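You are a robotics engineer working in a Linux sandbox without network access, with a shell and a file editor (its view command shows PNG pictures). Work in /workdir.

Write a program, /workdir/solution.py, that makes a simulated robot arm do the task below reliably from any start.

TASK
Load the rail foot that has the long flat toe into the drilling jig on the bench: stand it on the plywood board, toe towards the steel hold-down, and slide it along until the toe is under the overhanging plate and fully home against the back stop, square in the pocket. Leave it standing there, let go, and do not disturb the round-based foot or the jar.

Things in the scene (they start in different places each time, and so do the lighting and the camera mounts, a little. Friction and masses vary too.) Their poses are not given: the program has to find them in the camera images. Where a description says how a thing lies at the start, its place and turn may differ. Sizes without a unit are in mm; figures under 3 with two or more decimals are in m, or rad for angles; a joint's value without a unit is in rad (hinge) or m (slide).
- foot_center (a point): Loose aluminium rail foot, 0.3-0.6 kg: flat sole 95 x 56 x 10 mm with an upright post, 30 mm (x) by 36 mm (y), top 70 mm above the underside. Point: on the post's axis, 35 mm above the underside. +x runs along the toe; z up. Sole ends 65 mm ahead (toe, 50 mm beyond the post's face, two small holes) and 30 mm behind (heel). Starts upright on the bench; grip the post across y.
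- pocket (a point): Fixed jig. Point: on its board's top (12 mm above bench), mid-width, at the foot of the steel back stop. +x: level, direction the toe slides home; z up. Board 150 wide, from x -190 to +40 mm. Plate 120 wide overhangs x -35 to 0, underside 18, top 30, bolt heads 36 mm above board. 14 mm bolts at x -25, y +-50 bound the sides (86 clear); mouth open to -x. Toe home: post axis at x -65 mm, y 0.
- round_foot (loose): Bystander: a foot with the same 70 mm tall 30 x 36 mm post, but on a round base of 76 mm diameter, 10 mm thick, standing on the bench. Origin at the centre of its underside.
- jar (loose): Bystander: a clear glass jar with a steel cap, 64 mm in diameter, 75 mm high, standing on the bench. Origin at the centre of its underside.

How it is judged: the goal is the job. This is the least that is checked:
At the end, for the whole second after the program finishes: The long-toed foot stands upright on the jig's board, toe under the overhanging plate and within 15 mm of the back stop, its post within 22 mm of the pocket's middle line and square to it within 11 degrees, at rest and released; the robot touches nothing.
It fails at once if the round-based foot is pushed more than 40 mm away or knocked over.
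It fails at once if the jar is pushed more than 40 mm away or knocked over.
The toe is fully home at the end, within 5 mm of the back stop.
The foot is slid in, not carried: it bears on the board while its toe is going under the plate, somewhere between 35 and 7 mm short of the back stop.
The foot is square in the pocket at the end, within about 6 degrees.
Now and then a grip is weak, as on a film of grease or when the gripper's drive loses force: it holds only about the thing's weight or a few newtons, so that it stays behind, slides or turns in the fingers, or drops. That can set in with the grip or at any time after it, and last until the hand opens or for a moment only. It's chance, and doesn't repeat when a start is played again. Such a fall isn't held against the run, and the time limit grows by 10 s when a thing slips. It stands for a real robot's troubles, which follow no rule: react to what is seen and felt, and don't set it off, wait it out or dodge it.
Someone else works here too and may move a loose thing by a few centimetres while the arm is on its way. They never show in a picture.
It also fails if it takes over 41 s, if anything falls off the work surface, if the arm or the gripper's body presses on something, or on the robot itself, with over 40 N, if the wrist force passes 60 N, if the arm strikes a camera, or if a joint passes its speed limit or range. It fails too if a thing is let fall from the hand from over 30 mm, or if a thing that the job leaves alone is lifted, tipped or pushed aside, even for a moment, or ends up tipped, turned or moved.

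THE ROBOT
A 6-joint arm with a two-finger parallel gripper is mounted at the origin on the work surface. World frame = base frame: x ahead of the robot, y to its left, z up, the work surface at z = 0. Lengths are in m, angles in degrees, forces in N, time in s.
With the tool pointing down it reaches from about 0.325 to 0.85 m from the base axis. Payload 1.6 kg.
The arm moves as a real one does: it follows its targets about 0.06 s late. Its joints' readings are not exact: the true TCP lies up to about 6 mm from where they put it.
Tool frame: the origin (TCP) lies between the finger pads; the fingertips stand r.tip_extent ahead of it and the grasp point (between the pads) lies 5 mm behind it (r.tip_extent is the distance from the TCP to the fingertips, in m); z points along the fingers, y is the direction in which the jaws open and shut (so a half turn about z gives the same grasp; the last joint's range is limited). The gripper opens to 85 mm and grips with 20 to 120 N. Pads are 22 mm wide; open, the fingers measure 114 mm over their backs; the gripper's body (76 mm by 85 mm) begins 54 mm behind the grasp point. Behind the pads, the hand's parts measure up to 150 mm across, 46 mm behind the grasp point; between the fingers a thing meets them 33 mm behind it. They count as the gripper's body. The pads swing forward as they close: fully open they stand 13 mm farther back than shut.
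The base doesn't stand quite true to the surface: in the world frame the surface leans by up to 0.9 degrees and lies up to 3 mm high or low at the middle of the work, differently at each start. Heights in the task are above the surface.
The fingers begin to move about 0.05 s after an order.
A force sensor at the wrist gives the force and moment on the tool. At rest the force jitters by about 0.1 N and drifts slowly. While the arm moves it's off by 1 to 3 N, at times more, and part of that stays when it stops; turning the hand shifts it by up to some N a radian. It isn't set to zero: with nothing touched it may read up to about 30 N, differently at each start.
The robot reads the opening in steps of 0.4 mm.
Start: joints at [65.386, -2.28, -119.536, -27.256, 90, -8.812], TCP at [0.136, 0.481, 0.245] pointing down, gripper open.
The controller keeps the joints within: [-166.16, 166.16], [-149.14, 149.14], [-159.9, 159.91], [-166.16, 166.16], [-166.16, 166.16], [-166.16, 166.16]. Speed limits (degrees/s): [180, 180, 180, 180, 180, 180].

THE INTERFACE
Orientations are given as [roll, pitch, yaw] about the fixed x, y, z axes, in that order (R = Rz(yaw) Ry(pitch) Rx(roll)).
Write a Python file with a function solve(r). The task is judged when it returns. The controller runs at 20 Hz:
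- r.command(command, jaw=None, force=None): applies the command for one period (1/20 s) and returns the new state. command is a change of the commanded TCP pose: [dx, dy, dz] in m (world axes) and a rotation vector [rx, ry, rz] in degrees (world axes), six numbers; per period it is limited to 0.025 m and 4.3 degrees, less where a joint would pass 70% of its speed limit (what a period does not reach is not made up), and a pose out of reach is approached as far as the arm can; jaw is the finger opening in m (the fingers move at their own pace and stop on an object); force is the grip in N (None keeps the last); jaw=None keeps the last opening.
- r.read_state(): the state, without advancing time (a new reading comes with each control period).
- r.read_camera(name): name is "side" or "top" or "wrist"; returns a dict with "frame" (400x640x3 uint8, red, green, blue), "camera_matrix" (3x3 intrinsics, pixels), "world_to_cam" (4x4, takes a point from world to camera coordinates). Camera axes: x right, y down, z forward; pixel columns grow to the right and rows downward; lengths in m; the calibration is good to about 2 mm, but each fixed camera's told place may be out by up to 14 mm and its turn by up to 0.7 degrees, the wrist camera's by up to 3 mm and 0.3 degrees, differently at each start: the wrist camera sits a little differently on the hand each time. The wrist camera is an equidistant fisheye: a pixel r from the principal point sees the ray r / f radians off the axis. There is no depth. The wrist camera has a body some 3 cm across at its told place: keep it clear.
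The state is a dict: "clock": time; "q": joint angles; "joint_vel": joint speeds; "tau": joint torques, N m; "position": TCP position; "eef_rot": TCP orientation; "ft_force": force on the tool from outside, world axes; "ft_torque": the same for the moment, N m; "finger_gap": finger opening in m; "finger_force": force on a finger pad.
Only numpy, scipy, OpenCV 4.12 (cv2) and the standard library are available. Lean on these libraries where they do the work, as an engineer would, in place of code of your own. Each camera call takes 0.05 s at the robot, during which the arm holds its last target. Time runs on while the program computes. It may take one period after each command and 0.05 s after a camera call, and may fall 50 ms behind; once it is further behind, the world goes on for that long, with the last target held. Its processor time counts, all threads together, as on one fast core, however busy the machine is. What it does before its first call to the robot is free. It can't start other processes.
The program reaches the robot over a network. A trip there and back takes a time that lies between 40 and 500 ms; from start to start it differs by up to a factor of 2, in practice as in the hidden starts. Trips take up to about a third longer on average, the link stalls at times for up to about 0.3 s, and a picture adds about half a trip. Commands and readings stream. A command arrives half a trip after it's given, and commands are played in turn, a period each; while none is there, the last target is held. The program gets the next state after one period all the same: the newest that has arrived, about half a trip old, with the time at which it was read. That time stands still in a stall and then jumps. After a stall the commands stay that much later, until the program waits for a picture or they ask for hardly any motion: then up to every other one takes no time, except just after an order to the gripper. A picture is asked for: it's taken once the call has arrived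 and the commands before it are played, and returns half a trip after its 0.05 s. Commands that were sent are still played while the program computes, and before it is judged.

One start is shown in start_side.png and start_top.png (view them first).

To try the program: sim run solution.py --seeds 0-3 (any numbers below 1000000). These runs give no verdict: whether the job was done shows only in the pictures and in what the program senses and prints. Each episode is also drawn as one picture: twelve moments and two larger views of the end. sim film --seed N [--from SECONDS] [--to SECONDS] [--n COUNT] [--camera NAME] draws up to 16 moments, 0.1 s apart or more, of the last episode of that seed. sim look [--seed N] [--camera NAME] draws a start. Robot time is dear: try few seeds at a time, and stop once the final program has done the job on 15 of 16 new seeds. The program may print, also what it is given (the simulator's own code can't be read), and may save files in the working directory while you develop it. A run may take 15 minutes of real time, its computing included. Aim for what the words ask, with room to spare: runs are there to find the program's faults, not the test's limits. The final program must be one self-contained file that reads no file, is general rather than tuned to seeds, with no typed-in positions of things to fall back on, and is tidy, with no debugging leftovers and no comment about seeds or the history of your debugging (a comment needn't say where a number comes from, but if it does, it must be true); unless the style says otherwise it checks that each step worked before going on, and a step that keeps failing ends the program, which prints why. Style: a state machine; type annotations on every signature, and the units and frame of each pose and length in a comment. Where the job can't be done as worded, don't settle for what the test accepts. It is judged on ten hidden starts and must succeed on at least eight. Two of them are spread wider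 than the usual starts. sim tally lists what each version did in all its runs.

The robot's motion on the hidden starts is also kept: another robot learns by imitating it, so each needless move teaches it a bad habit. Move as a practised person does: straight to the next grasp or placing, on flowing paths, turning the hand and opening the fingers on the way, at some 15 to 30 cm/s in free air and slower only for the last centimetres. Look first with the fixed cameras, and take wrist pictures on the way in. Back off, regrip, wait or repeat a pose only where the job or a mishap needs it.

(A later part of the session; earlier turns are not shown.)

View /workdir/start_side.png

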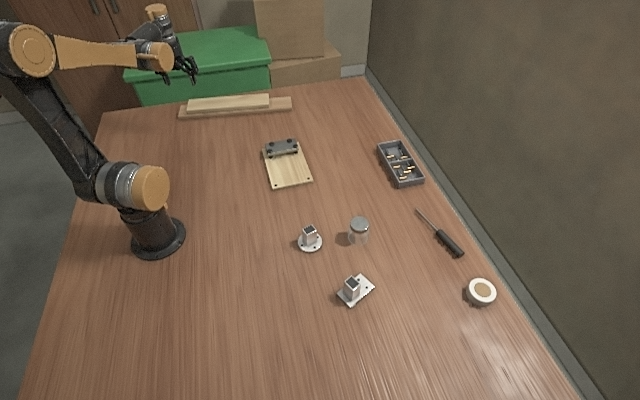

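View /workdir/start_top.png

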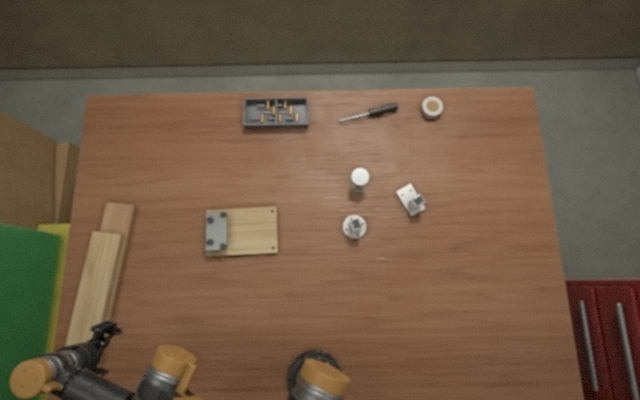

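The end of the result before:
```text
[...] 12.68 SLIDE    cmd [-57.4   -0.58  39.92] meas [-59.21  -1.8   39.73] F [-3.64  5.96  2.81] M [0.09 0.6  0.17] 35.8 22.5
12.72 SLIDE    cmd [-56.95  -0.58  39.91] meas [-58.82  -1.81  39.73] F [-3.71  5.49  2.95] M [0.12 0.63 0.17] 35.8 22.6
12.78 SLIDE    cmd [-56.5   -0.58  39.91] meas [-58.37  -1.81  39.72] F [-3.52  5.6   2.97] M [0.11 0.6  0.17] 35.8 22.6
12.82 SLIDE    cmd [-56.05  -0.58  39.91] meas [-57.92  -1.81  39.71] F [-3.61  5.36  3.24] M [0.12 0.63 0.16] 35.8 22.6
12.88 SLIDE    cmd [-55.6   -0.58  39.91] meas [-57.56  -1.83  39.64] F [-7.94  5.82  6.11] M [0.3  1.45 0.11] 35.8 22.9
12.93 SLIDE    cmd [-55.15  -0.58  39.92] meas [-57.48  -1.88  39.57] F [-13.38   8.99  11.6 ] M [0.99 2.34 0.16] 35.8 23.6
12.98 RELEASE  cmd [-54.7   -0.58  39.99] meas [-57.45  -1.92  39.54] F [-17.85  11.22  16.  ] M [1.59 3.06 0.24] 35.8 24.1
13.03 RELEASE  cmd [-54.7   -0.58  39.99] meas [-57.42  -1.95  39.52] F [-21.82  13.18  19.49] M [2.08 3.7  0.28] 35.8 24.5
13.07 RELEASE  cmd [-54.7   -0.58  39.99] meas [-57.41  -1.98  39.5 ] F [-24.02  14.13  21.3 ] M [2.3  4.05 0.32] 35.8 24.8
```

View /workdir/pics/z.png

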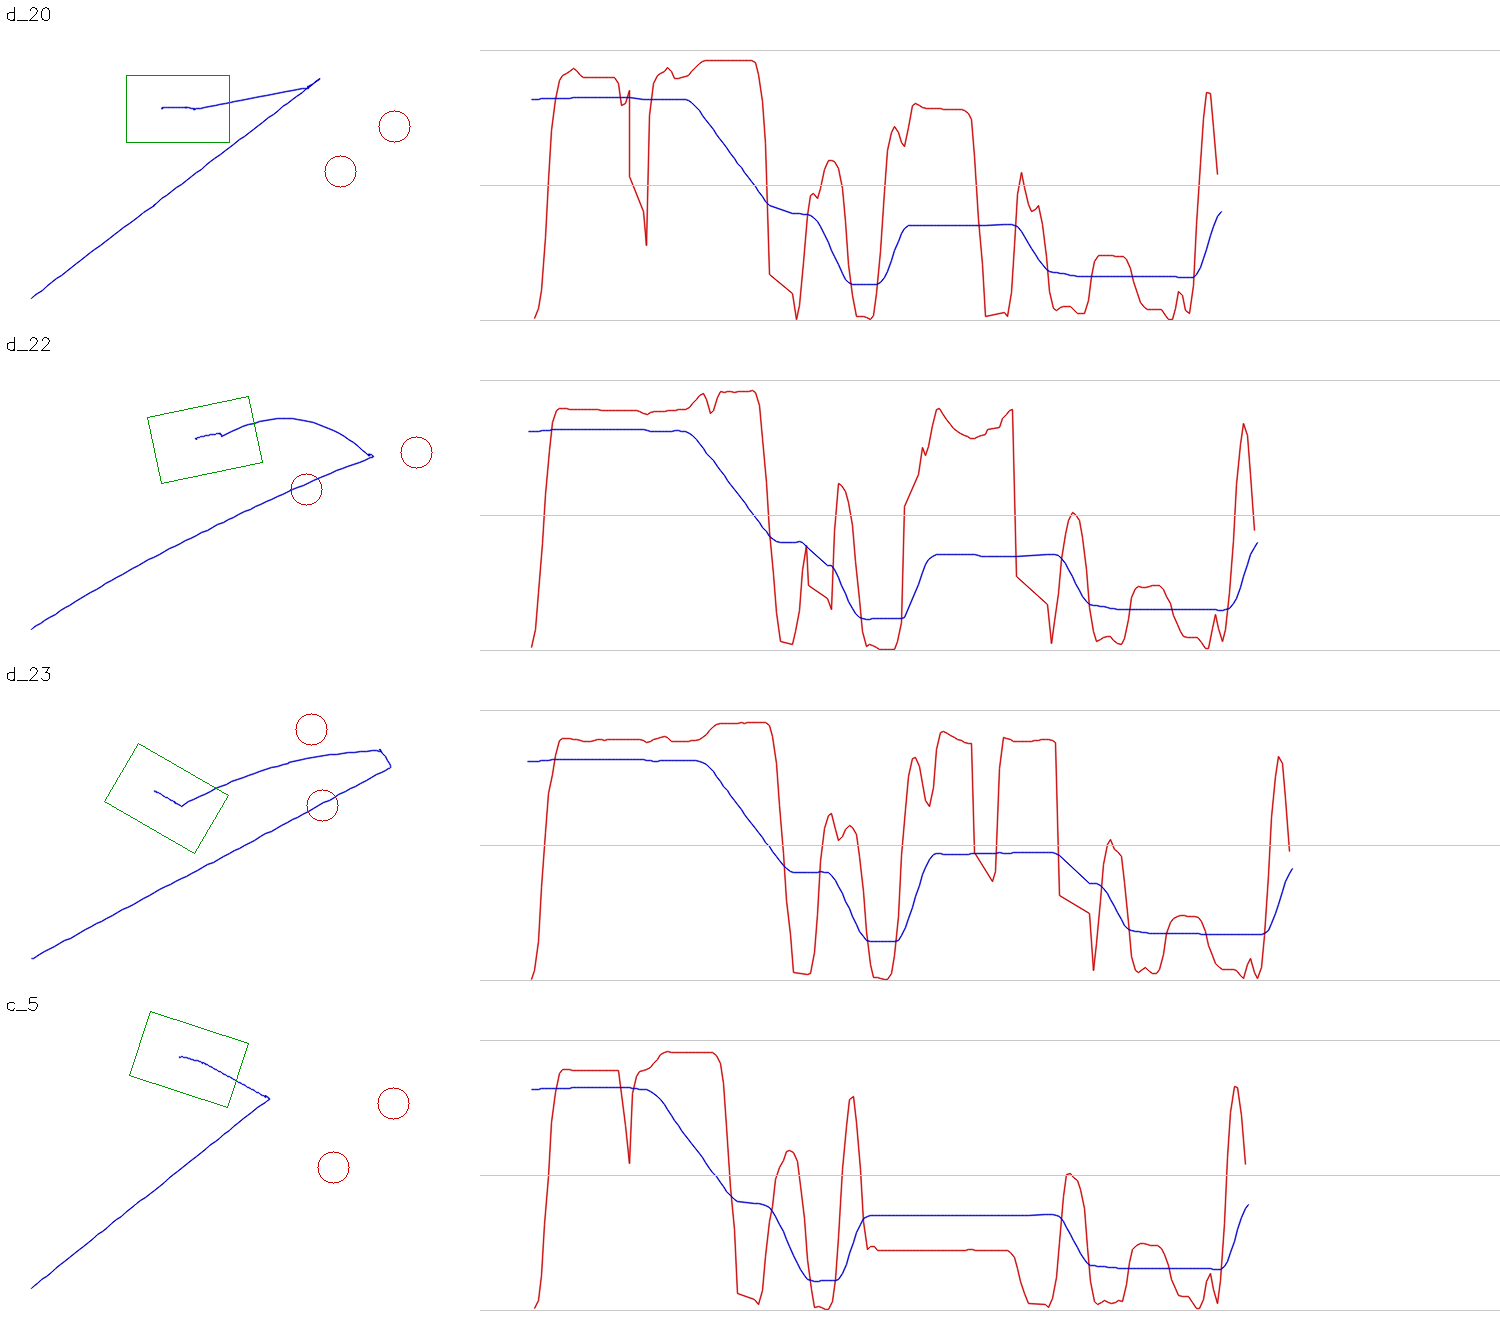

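```bash
cd /workdir; python3 - <<'EOF'
import sys,pickle; sys.path.insert(0,'.')
import numpy as np, solution as S
np.set_printoptions(suppress=True,precision=1,linewidth=200)
s=[s for s in pickle.load(open('data/d_24.pkl','rb'))['shots'] if s['tag']=='SIGHT'][0]
A=S.Arm.__new__(S.Arm); A.state=s['state']; A.target=np.zeros(6); h=A.measured(); v=S.View(s['shot'],True,S.hand_solids(h,A.gap))
sh=S.HELD_OUTLINE; p=S.fit(v,sh,S.compose(h,s['grip']),S.HELD).pose
t,n,vis,found=S.find_edges(v,sh,p,3); miss=((t-v.project(S.apply(S.frame(p),sh.points)))*n).sum(1)
for g in sh.groups(): print(miss[g&vis],found[g&vis]*1)
print(v.rgb[292:310,280:300].mean((1,2)))
EOF
cat solution.py
```

```text
[-3.4  1.5 -3.3 -3.3 -3.1 -3.1 -3.2 -2.8 -3. ] [1 1 1 1 1 1 1 1 1]
[ 0.7  0.6  0.7  0.8  0.9  0.9  1.   0.9 -0.4 -0.2  0.   0.1 -0.1  0.4 -0.6 -0.6 -0.1 -0.2 -0.5  0.2  0.5] [1 1 1 1 1 1 1 1 1 1 1 1 1 1 1 1 1 1 1 1 1]
[] []
[-0.8 -0.  -0.9 -0.3 -0.8 -0.1 -0.9 -0.5 -0.8 -0.1 -0.2 -0.2 -0.2 -0.2 -0.1 -0.3 -0.1 -0.4 -0.2 -0.2 -0.2 -0.5 -0.2 -0.1  0.3 -0.5  0.4  0.3 -0.6 -0.5 -0.5 -0.3  0.7  0.4] [1 1 1 1 1 1 1 1 1 1 1 1 1 1 1 1 1 1 1 1 1 1 1 1 1 1 1 1 1 1 1 1 1 1]
[156.  148.7 167.  247.5 199.2 205.  215.8 159.7 135.2 120.2 117.9  95.7  77.5  35.8  29.3  33.6  43.2  25.9]
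"""Load the long-toed rail foot into the drilling jig.

Lengths are in m, angles in rad, forces in N and times in s, unless a comment says otherwise.

Frames (z is up in all of them)
  world  the robot's base frame.
  foot   origin on the underside, on the post's axis; +x along the toe.
  jig    origin at the pocket point, on the board's top; +x the way the toe slides home.
  hand   origin at the TCP; the tool frame turned half round about its x axis. The jaws move
         along y and the wrist camera sits on the +x side.

A Pose is [x, y, z, tilt about x, tilt about y, yaw], in the world frame unless said otherwise.
A Frame is the 4x4 transform of a Pose. A Path is one hand Pose per control period.
"""
from __future__ import annotations

from collections import Counter
from dataclasses import dataclass
from enum import Enum, auto
from typing import Any, Callable, Iterable, Iterator, Sequence

import cv2
import numpy as np
from scipy.ndimage import gaussian_filter1d
from scipy.optimize import least_squares
from scipy.spatial.transform import Rotation

Array = np.ndarray
Pose = np.ndarray
Frame = np.ndarray
Path = np.ndarray
Box = tuple[tuple[float, float, float], tuple[float, float, float]]  # low and high corner, m
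Solid = tuple[Frame, Box]  # a box and the world Frame that it is given in

# The robot.
PERIOD = 0.05  # s
REACH = (0.345, 0.84)  # m, usable distance of the TCP from the base axis
ARM_OFFSET = 0.076  # m, of the TCP to the left of the plane in which the arm bends
WRIST_RANGE = np.radians(163)  # usable range of the last joint, either way
SPEED = 0.27  # m/s, of the TCP in free air
ACCELERATION = 0.9  # m/s^2
TURN_RATE = np.radians(78)  # rad/s
FIXED_CAMERAS = {"top": 2.0, "side": 1.0}  # and their say; glare misleads the side view more
JAW_OPEN = 0.060  # m, clears the post and keeps the fingers slim beside neighbours
JAW_SHUT = 0.020  # m, well under the post's width, so that losing the post shows
GRIP_FORCE = 22.0  # N, ample for the weight; a light grip softens contacts

# The things.
POST_WIDTH = 0.036  # m, along foot y
TOE = 0.065  # m, foot x of the toe's end
POST: Box = ((-0.015, -0.018, 0.010), (0.015, 0.018, 0.070))  # m, foot frame
SOLE: Box = ((-0.030, -0.028, 0.0), (TOE, 0.028, 0.010))  # m, foot frame
CAP: Box = ((-0.012, -0.015, 0.070), (0.012, 0.015, 0.070))  # m, foot frame: the post's dark top
HOLE = (0.045, 0.016)  # m, foot frame: x and +-y of the holes in the toe
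PLATE: Box = ((-0.035, -0.060, 0.018), (0.030, 0.060, 0.030))  # m, jig frame
BOARD: Box = ((-0.190, -0.075, -0.012), (0.040, 0.075, 0.0))  # m, jig frame
BOARD_THICKNESS = -BOARD[0][2]  # m
BYSTANDER_RADIUS = 0.038  # m, of the larger one
BYSTANDER_HEIGHT = 0.075  # m, of the taller one

# The job.
GRIP_POINT = (0.005, 0.0, 0.042)  # m, foot frame: the TCP, nearly over the centre of mass
LOOK_RISE = 0.075  # m, of the TCP above the grip point for a picture of the standing foot
CARRY_LOW = 0.065  # m, of the sole above the bench: clears the jig
CARRY_HIGH = 0.100  # m, likewise: clears the bystanders
LANDING_X = -0.115  # m, jig x of the post at set-down: the toe is 15 mm short of the plate
HOME_X = -TOE  # m, jig x of the post when the toe is home
CREEP = 0.012  # m/s, when contact is near
SLIDE_SPEED = 0.07  # m/s
TOUCH_FORCE = 4.0  # N, tells that the sole is on the board
BEARING_FORCE = 7.0  # N, between sole and board while sliding
HOME_FORCE = 5.0  # N, on top of friction: tells that the toe is at the back stop
BUMP_FORCE = 15.0  # N, tells of a contact that nothing expected


# ---------------------------------------------------------------------------------- geometry

def pose_at(x: float = 0.0, y: float = 0.0, z: float = 0.0, yaw: float = 0.0) -> Pose:
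    """A level Pose (m, rad)."""
    return np.array([x, y, z, 0.0, 0.0, yaw])


def frame(pose: Pose) -> Frame:
    """The transform of a Pose: yaw first, then the tilt as a rotation vector."""
    result = np.eye(4)
    tilt = cv2.Rodrigues(np.array([pose[3], pose[4], 0.0]))[0]
    result[:3, :3] = tilt @ cv2.Rodrigues(np.array([0.0, 0.0, pose[5]]))[0]
    result[:3, 3] = pose[:3]
    return result


def wrap(angle: float) -> float:
    """The same angle within -pi..pi."""
    return (angle + np.pi) % (2 * np.pi) - np.pi


def pose_of(transform: Frame) -> Pose:
    """The inverse of frame()."""
    up = transform[:3, 2]
    tilt = np.array([-up[1], up[0], 0.0]) / np.sinc(np.arccos(min(up[2], 1.0)) / np.pi)
    level = cv2.Rodrigues(-tilt)[0] @ transform[:3, :3]
    return np.r_[transform[:3, 3], tilt[:2], np.arctan2(level[1, 0], level[0, 0])]


def compose(parent: Pose, child: Pose) -> Pose:
    """The world Pose of something whose Pose in the parent's frame is child."""
    return pose_of(frame(parent) @ frame(child))


def relative(parent: Pose, child: Pose) -> Pose:
    """The world Pose child in the parent's frame."""
    return pose_of(np.linalg.inv(frame(parent)) @ frame(child))


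def apply(transform: Frame, points: Array) -> Array:
    """Points (..., 3; m) taken through a transform."""
    return points @ transform[:3, :3].T + transform[:3, 3]


def tilt_of(pose: Pose) -> float:
    """How far from level a Pose is, rad."""
    return float(np.hypot(pose[3], pose[4]))


def box_distance(box: Box, x: Array, y: Array) -> Array:
    """Distance (m; negative inside) of points in a box's frame from its outline in plan."""
    (x0, y0, _), (x1, y1, _) = box
    dx, dy = np.maximum(x0 - x, x - x1), np.maximum(y0 - y, y - y1)
    return np.hypot(np.maximum(dx, 0), np.maximum(dy, 0)) + np.minimum(np.maximum(dx, dy), 0)


# ---------------------------------------------------------------------------------- pictures

class View:
    """One picture, its geometry and three cues that hardly depend on the lighting.

    grey: 0 on the bench, 1 on metal.  ply: 0 on the bench, up to 1 on plywood.
    dark: minus the logarithm of the brightness.
    """

    def __init__(self, shot: dict[str, Array], fisheye: bool, solids: Sequence[Solid] = ()) -> None:
        self.intrinsics = shot["camera_matrix"]
        self.world_to_cam = shot["world_to_cam"]
        self.eye = np.linalg.inv(self.world_to_cam)[:3, 3]  # m, world
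        self.fisheye = fisheye
        self.solids = list(solids)  # known to stand in the way
        self.rgb = shot["frame"].astype(np.float32)
        r, g, b = cv2.split(cv2.log(cv2.GaussianBlur(self.rgb, (0, 0), 0.8) + 4))
        red, green = r - g, g - b
        bench_red, bench_green = self.bench_colour(red, green)
        self.cues = {"grey": np.clip(1 - (red + green) / (bench_red + bench_green), 0, 1),
                     "ply": np.clip(2 * (green / bench_green - red / bench_red), 0, 1),
                     "dark": -g}
        # The same cues as sums of the colour channels: blur and shadow do not shift their edges.
        r0, b0 = np.exp(bench_red), np.exp(-bench_green)  # the bench's red and blue, per green
        mix = (1 - b0) / (r0 - b0)
        self.weights = {"grey": np.array([-b0 / r0, 0, 1]),
                        "ply": 4.5 * np.array([-mix, 1, mix - 1]),
                        "dark": 0.4 * np.array([-0.3, -0.5, -0.2])}

    @staticmethod
    def bench_colour(red: Array, green: Array) -> tuple[float, float]:
        """The bench's colour ratios: it is the reddest large thing across the picture's middle."""
        rows = slice(len(red) // 4, 3 * len(red) // 4)
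        red, green = (cv2.resize(c[rows], (80, 25), interpolation=cv2.INTER_AREA) for c in (red, green))
        bench = red >= np.percentile(red, 60)
        return float(np.median(red[bench])), float(np.median(green[bench]))

    def project(self, points: Array) -> Array:
        """The pixels (..., 2) of points (..., 3; m, world)."""
        cam = apply(self.world_to_cam, points)
        off_axis = np.hypot(cam[..., 0], cam[..., 1]) + 1e-9
        scale = np.arctan2(off_axis, cam[..., 2]) / off_axis if self.fisheye else 1 / cam[..., 2]
        return cam[..., :2] * scale[..., None] * np.diag(self.intrinsics)[:2] + self.intrinsics[:2, 2]

    def sees(self, points: Array, pixels: Array, solids: Sequence[Solid] = ()) -> Array:
        """Which points (m, world) are inside the picture and behind no solid."""
        height, width = self.rgb.shape[:2]
        seen = ((pixels > 2) & (pixels < (width - 3, height - 3))).all(-1)
        for transform, box in [*self.solids, *solids]:
            to_box = np.linalg.inv(transform)
            eye = apply(to_box, self.eye)
            rays = apply(to_box, points) - eye + 1e-12
            low, high = (box[0] - eye) / rays, (box[1] - eye) / rays
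            enter, leave = np.minimum(low, high).max(-1), np.maximum(low, high).min(-1)
            seen &= ~((enter < leave) & (enter < 0.985) & (leave > 0))
        return seen


def sample(image: Array, pixels: Array) -> Array:
    """An image's values at a grid of pixels (rows, columns, 2)."""
    return cv2.remap(image, pixels.astype(np.float32), None, cv2.INTER_LINEAR,
                     borderMode=cv2.BORDER_REPLICATE)


def hand_solids(hand: Pose, gap: float) -> list[Solid]:
    """Boxes (m, hand frame) around what the wrist camera sees of the fingers and the palm."""
    inner = gap / 2 - 0.001
    fingers = [((-0.011, inner, -0.016), (0.012, inner + 0.015, 0.030)),  # pad
               ((-0.020, inner + 0.004, 0.026), (0.016, 0.085, 0.060)),  # outer links
               ((-0.020, 0.006 + inner / 3, 0.036), (0.016, 0.085, 0.060))]  # inner link
    mirrored = [((x0, -y1, z0), (x1, -y0, z1)) for (x0, y0, z0), (x1, y1, z1) in fingers]
    palm = ((-0.040, -0.085, 0.056), (0.012, 0.085, 0.090))
    return [(frame(hand), box) for box in (*fingers, *mirrored, palm)]


# ---------------------------------------------------------------------------------- coarse search

@dataclass(frozen=True)
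class Fit:
    """Where a picture shows a thing, and how well: 0 is not at all, about 1 is perfectly."""
    pose: Pose
    quality: float


@dataclass(frozen=True)
class Patch:
    """A level face of a thing, in which a cue is higher than just around it."""
    cue: str
    height: float  # m, above what the thing stands on
    distance: Callable[[Array, Array], Array]  # m, from its outline; x, y in the thing's frame
    rim: float  # m, width of the bands that are compared either side of the outline
    worth: float  # the most that it can add to a score


class Template:
    """Correlation kernels of a thing's patches, for a number of yaws."""

    def __init__(self, patches: Sequence[Patch], radius: float, cell: float, turns: int) -> None:
        self.patches = patches
        self.cell = cell  # m
        self.margin = int(radius / cell) + 1  # cells
        self.yaws = np.arange(turns) * 2 * np.pi / turns
        x, y = (np.mgrid[-self.margin:self.margin + 1, -self.margin:self.margin + 1]) * cell
        self.kernels = [[self.kernel(patch, x * np.cos(a) + y * np.sin(a), y * np.cos(a) - x * np.sin(a))
                         for a in self.yaws] for patch in patches]

    def kernel(self, patch: Patch, x: Array, y: Array) -> Array:
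        """Mean of the inner band minus mean of the outer band; x, y (m) in the thing's frame."""
        distance = patch.distance(x, y)
        core, face, halo = (np.clip(0.5 - (distance - d) / self.cell, 0, 1)
                            for d in (-patch.rim, 0, patch.rim))
        inner, outer = face - core, halo - face
        return (inner / inner.sum() - outer / outer.sum()).astype(np.float32)

    def scores(self, view: View, centre: Array, half: Array, turns: Array) -> tuple[Array, Array]:
        """Scores (turns, rows, columns) around centre, and their places (rows, columns, 2; m, world)."""
        nx, ny = (half / self.cell).astype(int) + self.margin
        grid = np.moveaxis(np.mgrid[-nx:nx + 1, -ny:ny + 1], 0, -1) * self.cell + centre[:2]
        total = np.float32(0)
        for patch, kernels in zip(self.patches, self.kernels):
            points = np.dstack([grid, np.full(grid.shape[:2], centre[2] + patch.height)])
            pixels = view.project(points)
            plan = sample(view.cues[patch.cue], pixels)
            plan[~view.sees(points, pixels)] = np.median(plan)
            contrast = np.array([cv2.matchTemplate(plan, kernels[k], cv2.TM_CCORR) for k in turns])
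            total = total + patch.worth * np.tanh(contrast / patch.worth)
        return total, grid[self.margin:-self.margin, self.margin:-self.margin]


def disc(radius: float, x0: float = 0.0, y0: float = 0.0) -> Callable[[Array, Array], Array]:
    """The distance function of the discs of this radius at (x0, +-y0); m, the thing's frame."""
    return lambda x, y: np.hypot(x - x0, np.abs(y) - y0) - radius


def rectangle(box: Box) -> Callable[[Array, Array], Array]:
    """The distance function of a box's outline in plan."""
    return lambda x, y: box_distance(box, x, y)


FOOT_TEMPLATE = Template([Patch("grey", 0.010, rectangle(SOLE), 0.012, 2.0),
                          Patch("dark", 0.070, rectangle(CAP), 0.006, 0.25),
                          Patch("dark", 0.010, disc(0.0045, *HOLE), 0.005, 0.1)], 0.085, 0.004, 48)
ROUND_TEMPLATE = Template([Patch("grey", 0.010, disc(0.038), 0.012, 2.0),
                           Patch("dark", 0.070, disc(0.014), 0.006, 0.25)], 0.055, 0.004, 1)
JAR_TEMPLATE = Template([Patch("grey", 0.075, disc(0.031), 0.012, 2.0)], 0.050, 0.004, 1)
JIG_TEMPLATE = Template([Patch("ply", 0.012, rectangle(BOARD), 0.015, 2.0),
                         Patch("grey", 0.042, rectangle(PLATE), 0.012, 0.25)], 0.225, 0.006, 60)


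class Survey:
    """A template's scores over the whole reach, in the fixed cameras' pictures."""

    def __init__(self, template: Template, views: Sequence[View]) -> None:
        self.yaws = template.yaws
        self.slack = int(0.02 / template.cell)  # cells, by which a camera's calibration may be out
        centre, half = np.array([0.51, 0.0, 0.0]), np.array([0.29, 0.56])  # m, world: the reach ahead
        self.scores = []
        for view in views:
            scores, self.places = template.scores(view, centre, half, np.arange(len(self.yaws)))
            self.scores.append(scores)
        window = np.ones((2 * self.slack + 1,) * 2, np.uint8)
        self.agreed = sum(weight * np.array([cv2.dilate(layer, window) for layer in scores])
                          for weight, scores in zip(FIXED_CAMERAS.values(), self.scores))

    def best(self, taken: Sequence[Fit], room: float) -> Fit:
< truncated lines 302-733 >
...ally stands."""
        shot = self.robot.read_camera("wrist")
        self.state = self.robot.read_state()
        self.target, self.tare, self.late = self.measured(), np.array(self.state["ft_force"]), 0
        return View(shot, True, hand_solids(self.target, self.gap))


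# ---------------------------------------------------------------------------------- the job

class State(Enum):
    SURVEY = auto()
    APPROACH = auto()
    AIM = auto()
    GRASP = auto()
    CARRY = auto()
    SIGHT = auto()
    SET_DOWN = auto()
    LINE_UP = auto()
    SLIDE = auto()
    RELEASE = auto()
    INSPECT = auto()
    STAND_BACK = auto()
    DONE = auto()


class GiveUp(Exception):
    """The job cannot be finished; the message says why."""


class Job:
    """The state machine. Each State has a method of its name that returns the next State.

    Without mishaps: SURVEY, APPROACH, AIM, GRASP, CARRY, SIGHT, SET_DOWN, SLIDE, RELEASE, INSPECT.
    """

    MAX_SETBACKS = 5  # of one kind

    def __init__(self, robot: Any) -> None:
        self.arm = Arm(robot)
        self.rest = self.arm.target.copy()  # hand Pose that leaves the fixed cameras a free view
        self.foot = pose_at()  # world, as last seen or expected
        self.jig = pose_at()  # world
        self.jig_sighted = False  # whether the wrist camera has measured the jig
        self.bystanders: list[Array] = []  # their centres, m, world
        self.grip = pose_at()  # the foot's Pose in the hand frame
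        self.doubt = 0.0  # m, by how much lower than self.grip says a foot that slipped may hang
        self.stop_felt = False  # whether the last push met the back stop where it was expected
        self.setbacks: Counter[str] = Counter()

    def run(self) -> None:
        """Go through the states until the job is done."""
        state = State.SURVEY
        while state is not State.DONE:
            state = getattr(self, state.name.lower())()

    def setback(self, what: str, then: State) -> State:
        """Report a step that did not work and go on with then, unless it keeps happening."""
        print(f"{self.arm.state['clock']:.1f} s: {what}")
        self.setbacks[what] += 1
        if self.setbacks[what] >= self.MAX_SETBACKS:
            raise GiveUp(f"{what}, {self.setbacks[what]} times")
        return then

    def hand_in_jig(self, x: float, z: float = 0.0) -> Pose:
        """The hand's Pose that holds the foot level and square on the middle line at x, z (m, jig)."""
        foot = compose(self.jig, pose_at(x=x, z=z))
        return hand_for(pose_at(*foot[:3], foot[5]), self.grip)

    def held_in_jig(self, hand: Pose) -> Pose:
        """The foot's Pose in the jig frame when the hand that holds it is at this Pose."""
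        return relative(self.jig, compose(hand, self.grip))

    def over_board(self, foot: Pose) -> bool:
        """Whether the foot's post is over the board."""
        return bool(box_distance(BOARD, *relative(self.jig, foot)[:2]) < 0)

    def stands_in_lane(self) -> bool:
        """Whether the foot stands on the board and can be slid home without being lifted."""
        foot = relative(self.jig, self.foot)
        return (self.jig_sighted and tilt_of(foot) < np.radians(3) and abs(foot[2]) < 0.006
                and -0.170 < foot[0] < HOME_X + 0.005 and abs(foot[1]) < 0.045
                and abs(foot[5]) < np.radians(45))

    def choose_grip(self) -> Pose:
        """Of the two grips across the post, the one in the wrist's range that needs less turning."""
        def cost(grip: Pose) -> float:
            pick = hand_for(self.foot, grip)
            place = hand_for(compose(self.jig, pose_at(x=LANDING_X)), grip)
            beyond = [max(abs(wrist_angle(hand)) - WRIST_RANGE + np.radians(5), 0) for hand in (pick, place)]
            return (abs(place[5] - pick[5]) + 0.4 * abs(pick[5] - self.arm.target[5])
                    + 200 * beyond[0] + 50 * beyond[1])

        return min((relative(pose_at(*GRIP_POINT, yaw), pose_at()) for yaw in (0.0, np.pi)), key=cost)

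    def measure_foot(self) -> bool:
        """Update the foot from a wrist picture; on the board, the jig too, so that errors cancel."""
        view = self.arm.look()
        foot = None
        if self.jig_sighted and self.over_board(self.foot):
            jig = best_fit(view, JIG_OUTLINE, [(self.jig, LEVEL)], GOOD_FIT)
            self.jig = self.jig if jig is None else jig
            view.solids.append((frame(self.jig), PLATE))
            foot = find_seated_foot(view, self.jig, self.foot)
        if foot is None:
            foot = find_standing_foot(view, self.foot)
        if foot is None and not self.over_board(self.foot):
            foot = find_sole(view, self.foot)
        self.foot = self.foot if foot is None else foot
        return foot is not None

    def ready_to_grasp(self) -> bool:
        """Whether the grip is in the wrist's range, and near enough to go for without a new look."""
        hand = hand_for(self.foot, self.grip)
        change = hand - self.arm.target
        return (abs(wrist_angle(hand)) < WRIST_RANGE and abs(change[5]) < np.radians(45)
                and np.linalg.norm(change[:2]) < 0.075)

    def lost(self) -> State:
        """Expect the foot below the place where the fingers closed on nothing."""
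        foot = compose(self.arm.measured(), self.grip)
        ground = self.jig[2] - (0.0 if self.over_board(foot) else BOARD_THICKNESS)  # m, world z
        self.foot = pose_at(foot[0], foot[1], ground, foot[5])
        self.arm.brake()
        clear = self.arm.target[2] - ground > POST[1][2] + 0.022  # the fingertips are above the post
        return self.setback("the foot slipped out of the fingers", State.APPROACH if clear else State.RELEASE)

    def survey(self) -> State:
        """Find everything with the two fixed cameras."""
        scene = survey_scene([View(self.arm.robot.read_camera(name), False) for name in FIXED_CAMERAS])
        for name, found in scene.items():
            if found.quality < 0.15:
                return self.setback(f"the fixed cameras do not show the {name}", State.SURVEY)
        self.foot = scene["long-toed foot"].pose
        self.bystanders = [scene[name].pose[:3] for name in ("round foot", "jar")]
        if not self.jig_sighted:
            self.jig = scene["jig"].pose + pose_at(z=BOARD_THICKNESS)
        if self.over_board(self.foot):
            self.foot[2] = self.jig[2]
        return State.APPROACH

    def approach(self) -> State:
        """Fly to just above the foot, turning the hand and setting the fingers on the way."""
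        self.grip = self.choose_grip()
        hand = hand_for(self.foot, self.grip)
        above = compose(hand, pose_at(x=-0.008, z=LOOK_RISE))  # a little back, for a clear view
        above[5] = hand[5]
        self.arm.order = JAW_OPEN
        self.arm.follow(travel_path(self.arm.target, within_wrist_range(above)))
        return State.AIM

    def aim(self) -> State:
        """Measure the foot from close by, as late as possible: it may have been moved."""
        if not self.measure_foot():
            return self.setback("the wrist camera shows no upright foot", State.STAND_BACK)
        if not self.ready_to_grasp():
            return self.setback("the foot is not where it was expected", State.APPROACH)
        return State.GRASP

    def grasp(self) -> State:
        """Go down round the post and close on it."""
        arm, self.stop_felt = self.arm, False
        path = descent_path(arm.target, hand_for(self.foot, self.grip), 0.025, 0.18)
        if not arm.follow(path[:-2], lambda: arm.load[2] > BUMP_FORCE):
            return self.setback("the fingers met something on the way down", State.RELEASE)
        arm.order = JAW_SHUT
        arm.follow(path[-2:])
        closed = arm.wait(lambda: arm.empty or (arm.gap < POST_WIDTH + 0.002 and arm.state["finger_force"] > 0), 1.2)
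        if arm.empty or not closed:
            return self.setback("the fingers did not close on the post", State.RELEASE)
        return State.LINE_UP if self.stands_in_lane() else State.CARRY

    def carry(self) -> State:
        """Take the foot to above the board."""
        arm = self.arm
        goal = within_wrist_range(self.hand_in_jig(LANDING_X - 0.003, CARRY_LOW - BOARD_THICKNESS))
        if arm.follow(carry_path(arm.target, goal, self.grip, self.bystanders), lambda: arm.empty):
            return State.SIGHT
        return self.lost()

    def sight(self) -> State:
        """Measure the jig, and in the same picture how the foot sits in the hand."""
        arm = self.arm
        view = arm.look()
        if arm.empty:
            return self.lost()
        expected = compose(arm.target, self.grip)
        foot = find_held_foot(view, expected)
        if foot is None:
            foot, self.doubt = expected, 0.030
        else:
            slip = relative(expected, foot)
            if np.linalg.norm(slip[:3]) > 0.008 or tilt_of(slip) > np.radians(4.5):
                self.doubt = 0.006
            else:  # the picture tells a small change of height or tilt less well than the grip does
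                foot, self.doubt = compose(expected, pose_at(slip[0], slip[1])), 0.0
        view.solids += [(frame(foot), SOLE), (frame(foot), POST)]
        jig = find_jig(view, self.jig)
        if jig is None:
            arm.follow(blend(arm.target, (0, leg(pose_at(z=0.03)))))
            return self.setback("the wrist camera does not show the jig", State.SIGHT)
        self.jig, self.jig_sighted, self.grip = jig, True, relative(arm.target, foot)
        return State.SET_DOWN

    def set_down(self) -> State:
        """Lower the foot, short of the plate, until the board is felt."""
        arm = self.arm
        landing = self.hand_in_jig(LANDING_X - self.doubt / 2)
        goal = within_wrist_range(landing)
        path = descent_path(arm.target, goal + pose_at(z=0.002 + self.doubt), 0.030, 0.15)
        felt = not arm.follow(path[:-1], lambda: arm.empty or arm.load[2] > BUMP_FORCE)
        while not (felt or arm.empty) and arm.target[2] > goal[2] - 0.008:
            arm.step(arm.target - pose_at(z=CREEP * PERIOD * arm.pace))
            felt = arm.load[2] > TOUCH_FORCE
        if arm.empty:
            return self.lost()
        self.foot = compose(self.jig, self.held_in_jig(arm.target) * [1, 1, 0, 0, 0, 1])
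        if not felt:
            return self.setback("the board was not felt", State.RELEASE)
        if self.doubt > 0 or arm.target[2] > goal[2] + 0.006:
            return self.setback("the foot has shifted in the fingers", State.RELEASE)
        if abs(landing[5] - goal[5]) > np.radians(1):
            return self.setback("the wrist cannot square the foot with this grip", State.RELEASE)
        return State.SLIDE

    def line_up(self) -> State:
        """Shift a foot that was taken again on the board onto the middle line, and square it."""
        arm = self.arm
        x, y, _, _, _, yaw = self.held_in_jig(arm.target)
        if abs(y) < 0.006 and abs(yaw) < np.radians(1.5):
            return State.SLIDE
        in_pocket = abs(y) < 0.016 and abs(yaw) < np.radians(12)
        clear_x = x if in_pocket else min(x, LANDING_X)  # m, jig frame: where the toe can swing
        back = pose_at(*(clear_x - x) * frame(self.jig)[:2, 0])
        square = level_part(within_wrist_range(self.hand_in_jig(clear_x)) - arm.target) - back
        first = leg(back, SLIDE_SPEED)
        path = blend(arm.target, (0, first), (len(first) - 2, leg(square, SLIDE_SPEED)))
        if arm.follow(path, lambda: arm.empty or np.linalg.norm(arm.load) > 2 * BUMP_FORCE):
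            return State.SLIDE
        return self.setback("the foot could not be lined up", State.RELEASE)

    def slide(self) -> State:
        """Push the foot along the board, pressing it lightly down, until the back stop is felt."""
        arm = self.arm
        ahead = frame(self.jig)[:3, 0]  # world
        origin, start = arm.target, self.held_in_jig(arm.target)
        way = HOME_X - start[0]  # m, expected to the back stop
        gone, sunk, speed = 0.0, 0.0, 0.0  # m along, m down, m/s
        drags: list[float] = []  # N, against the push
        while gone < way + 0.012 and self.held_in_jig(arm.measured())[0] < HOME_X + 0.006 and not arm.empty:
            drags.append(-arm.load @ ahead)
            friction = min(np.median(drags[:-3]), 8.0) if len(drags) > 12 else 5.0  # N
            near = gone > way - 0.005
            if drags[-1] > friction + (HOME_FORCE if near else BUMP_FORCE):
                self.stop_felt = near
                break
            speed = min(speed + 0.025, SLIDE_SPEED, max(CREEP * arm.pace, 6 * (way - 0.001 - gone)))
            gone += speed * PERIOD
            error = np.clip(BEARING_FORCE - arm.load[2], -10, 10)  # N
            sunk = np.clip(sunk + 3e-5 * arm.pace * error, -0.004, 0.004)
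            arm.step(origin + pose_at(*gone * ahead[:2], -sunk))
        self.foot = compose(self.jig, pose_at(min(start[0] + gone, HOME_X), start[1]))
        return State.RELEASE

    def release(self) -> State:
        """Open the fingers and draw them up off the post."""
        arm = self.arm
        arm.order = JAW_OPEN
        arm.step(arm.target)
        if not arm.wait(lambda: arm.gap > POST_WIDTH + 0.002, 1.5):
            return self.setback("the fingers do not open", State.RELEASE)
        top = self.foot[2] + GRIP_POINT[2] + LOOK_RISE  # m, world z of the TCP
        arm.follow(blend(arm.target, (0, leg(pose_at(z=max(top - arm.target[2], 0.0))))))
        return State.INSPECT

    def inspect(self) -> State:
        """See where the foot stands now: finish if it is home, else take it again."""
        if not self.measure_foot():
            if self.stop_felt:
                print("The back stop was felt, but the picture does not confirm that the foot is home.")
                return State.DONE
            return self.setback("the wrist camera shows no upright foot", State.STAND_BACK)
        x, y, _, _, _, yaw = relative(self.jig, self.foot)
        at_stop = HOME_X - x < (0.0035 if self.stop_felt else 0.002)
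        if self.stands_in_lane() and at_stop and abs(y) < 0.014 and abs(yaw) < np.radians(3.5):
            print(f"The foot is home: {1000 * (HOME_X - x):.1f} mm short of the stop, "
                  f"{1000 * y:.1f} mm off the middle line, {np.degrees(yaw):.1f} degrees off square.")
            return State.DONE
        self.grip = self.choose_grip()
        return self.setback("the foot is not home", State.GRASP if self.ready_to_grasp() else State.APPROACH)

    def stand_back(self) -> State:
        """Get the arm out of the fixed cameras' way."""
        self.arm.follow(travel_path(self.arm.target, self.rest))
        return State.SURVEY


def solve(r: Any) -> None:
    """Do the job, or print why it could not be done."""
    cv2.setNumThreads(1)
    try:
        Job(r).run()
    except GiveUp as reason:
        print(f"Gave up: {reason}.")
```

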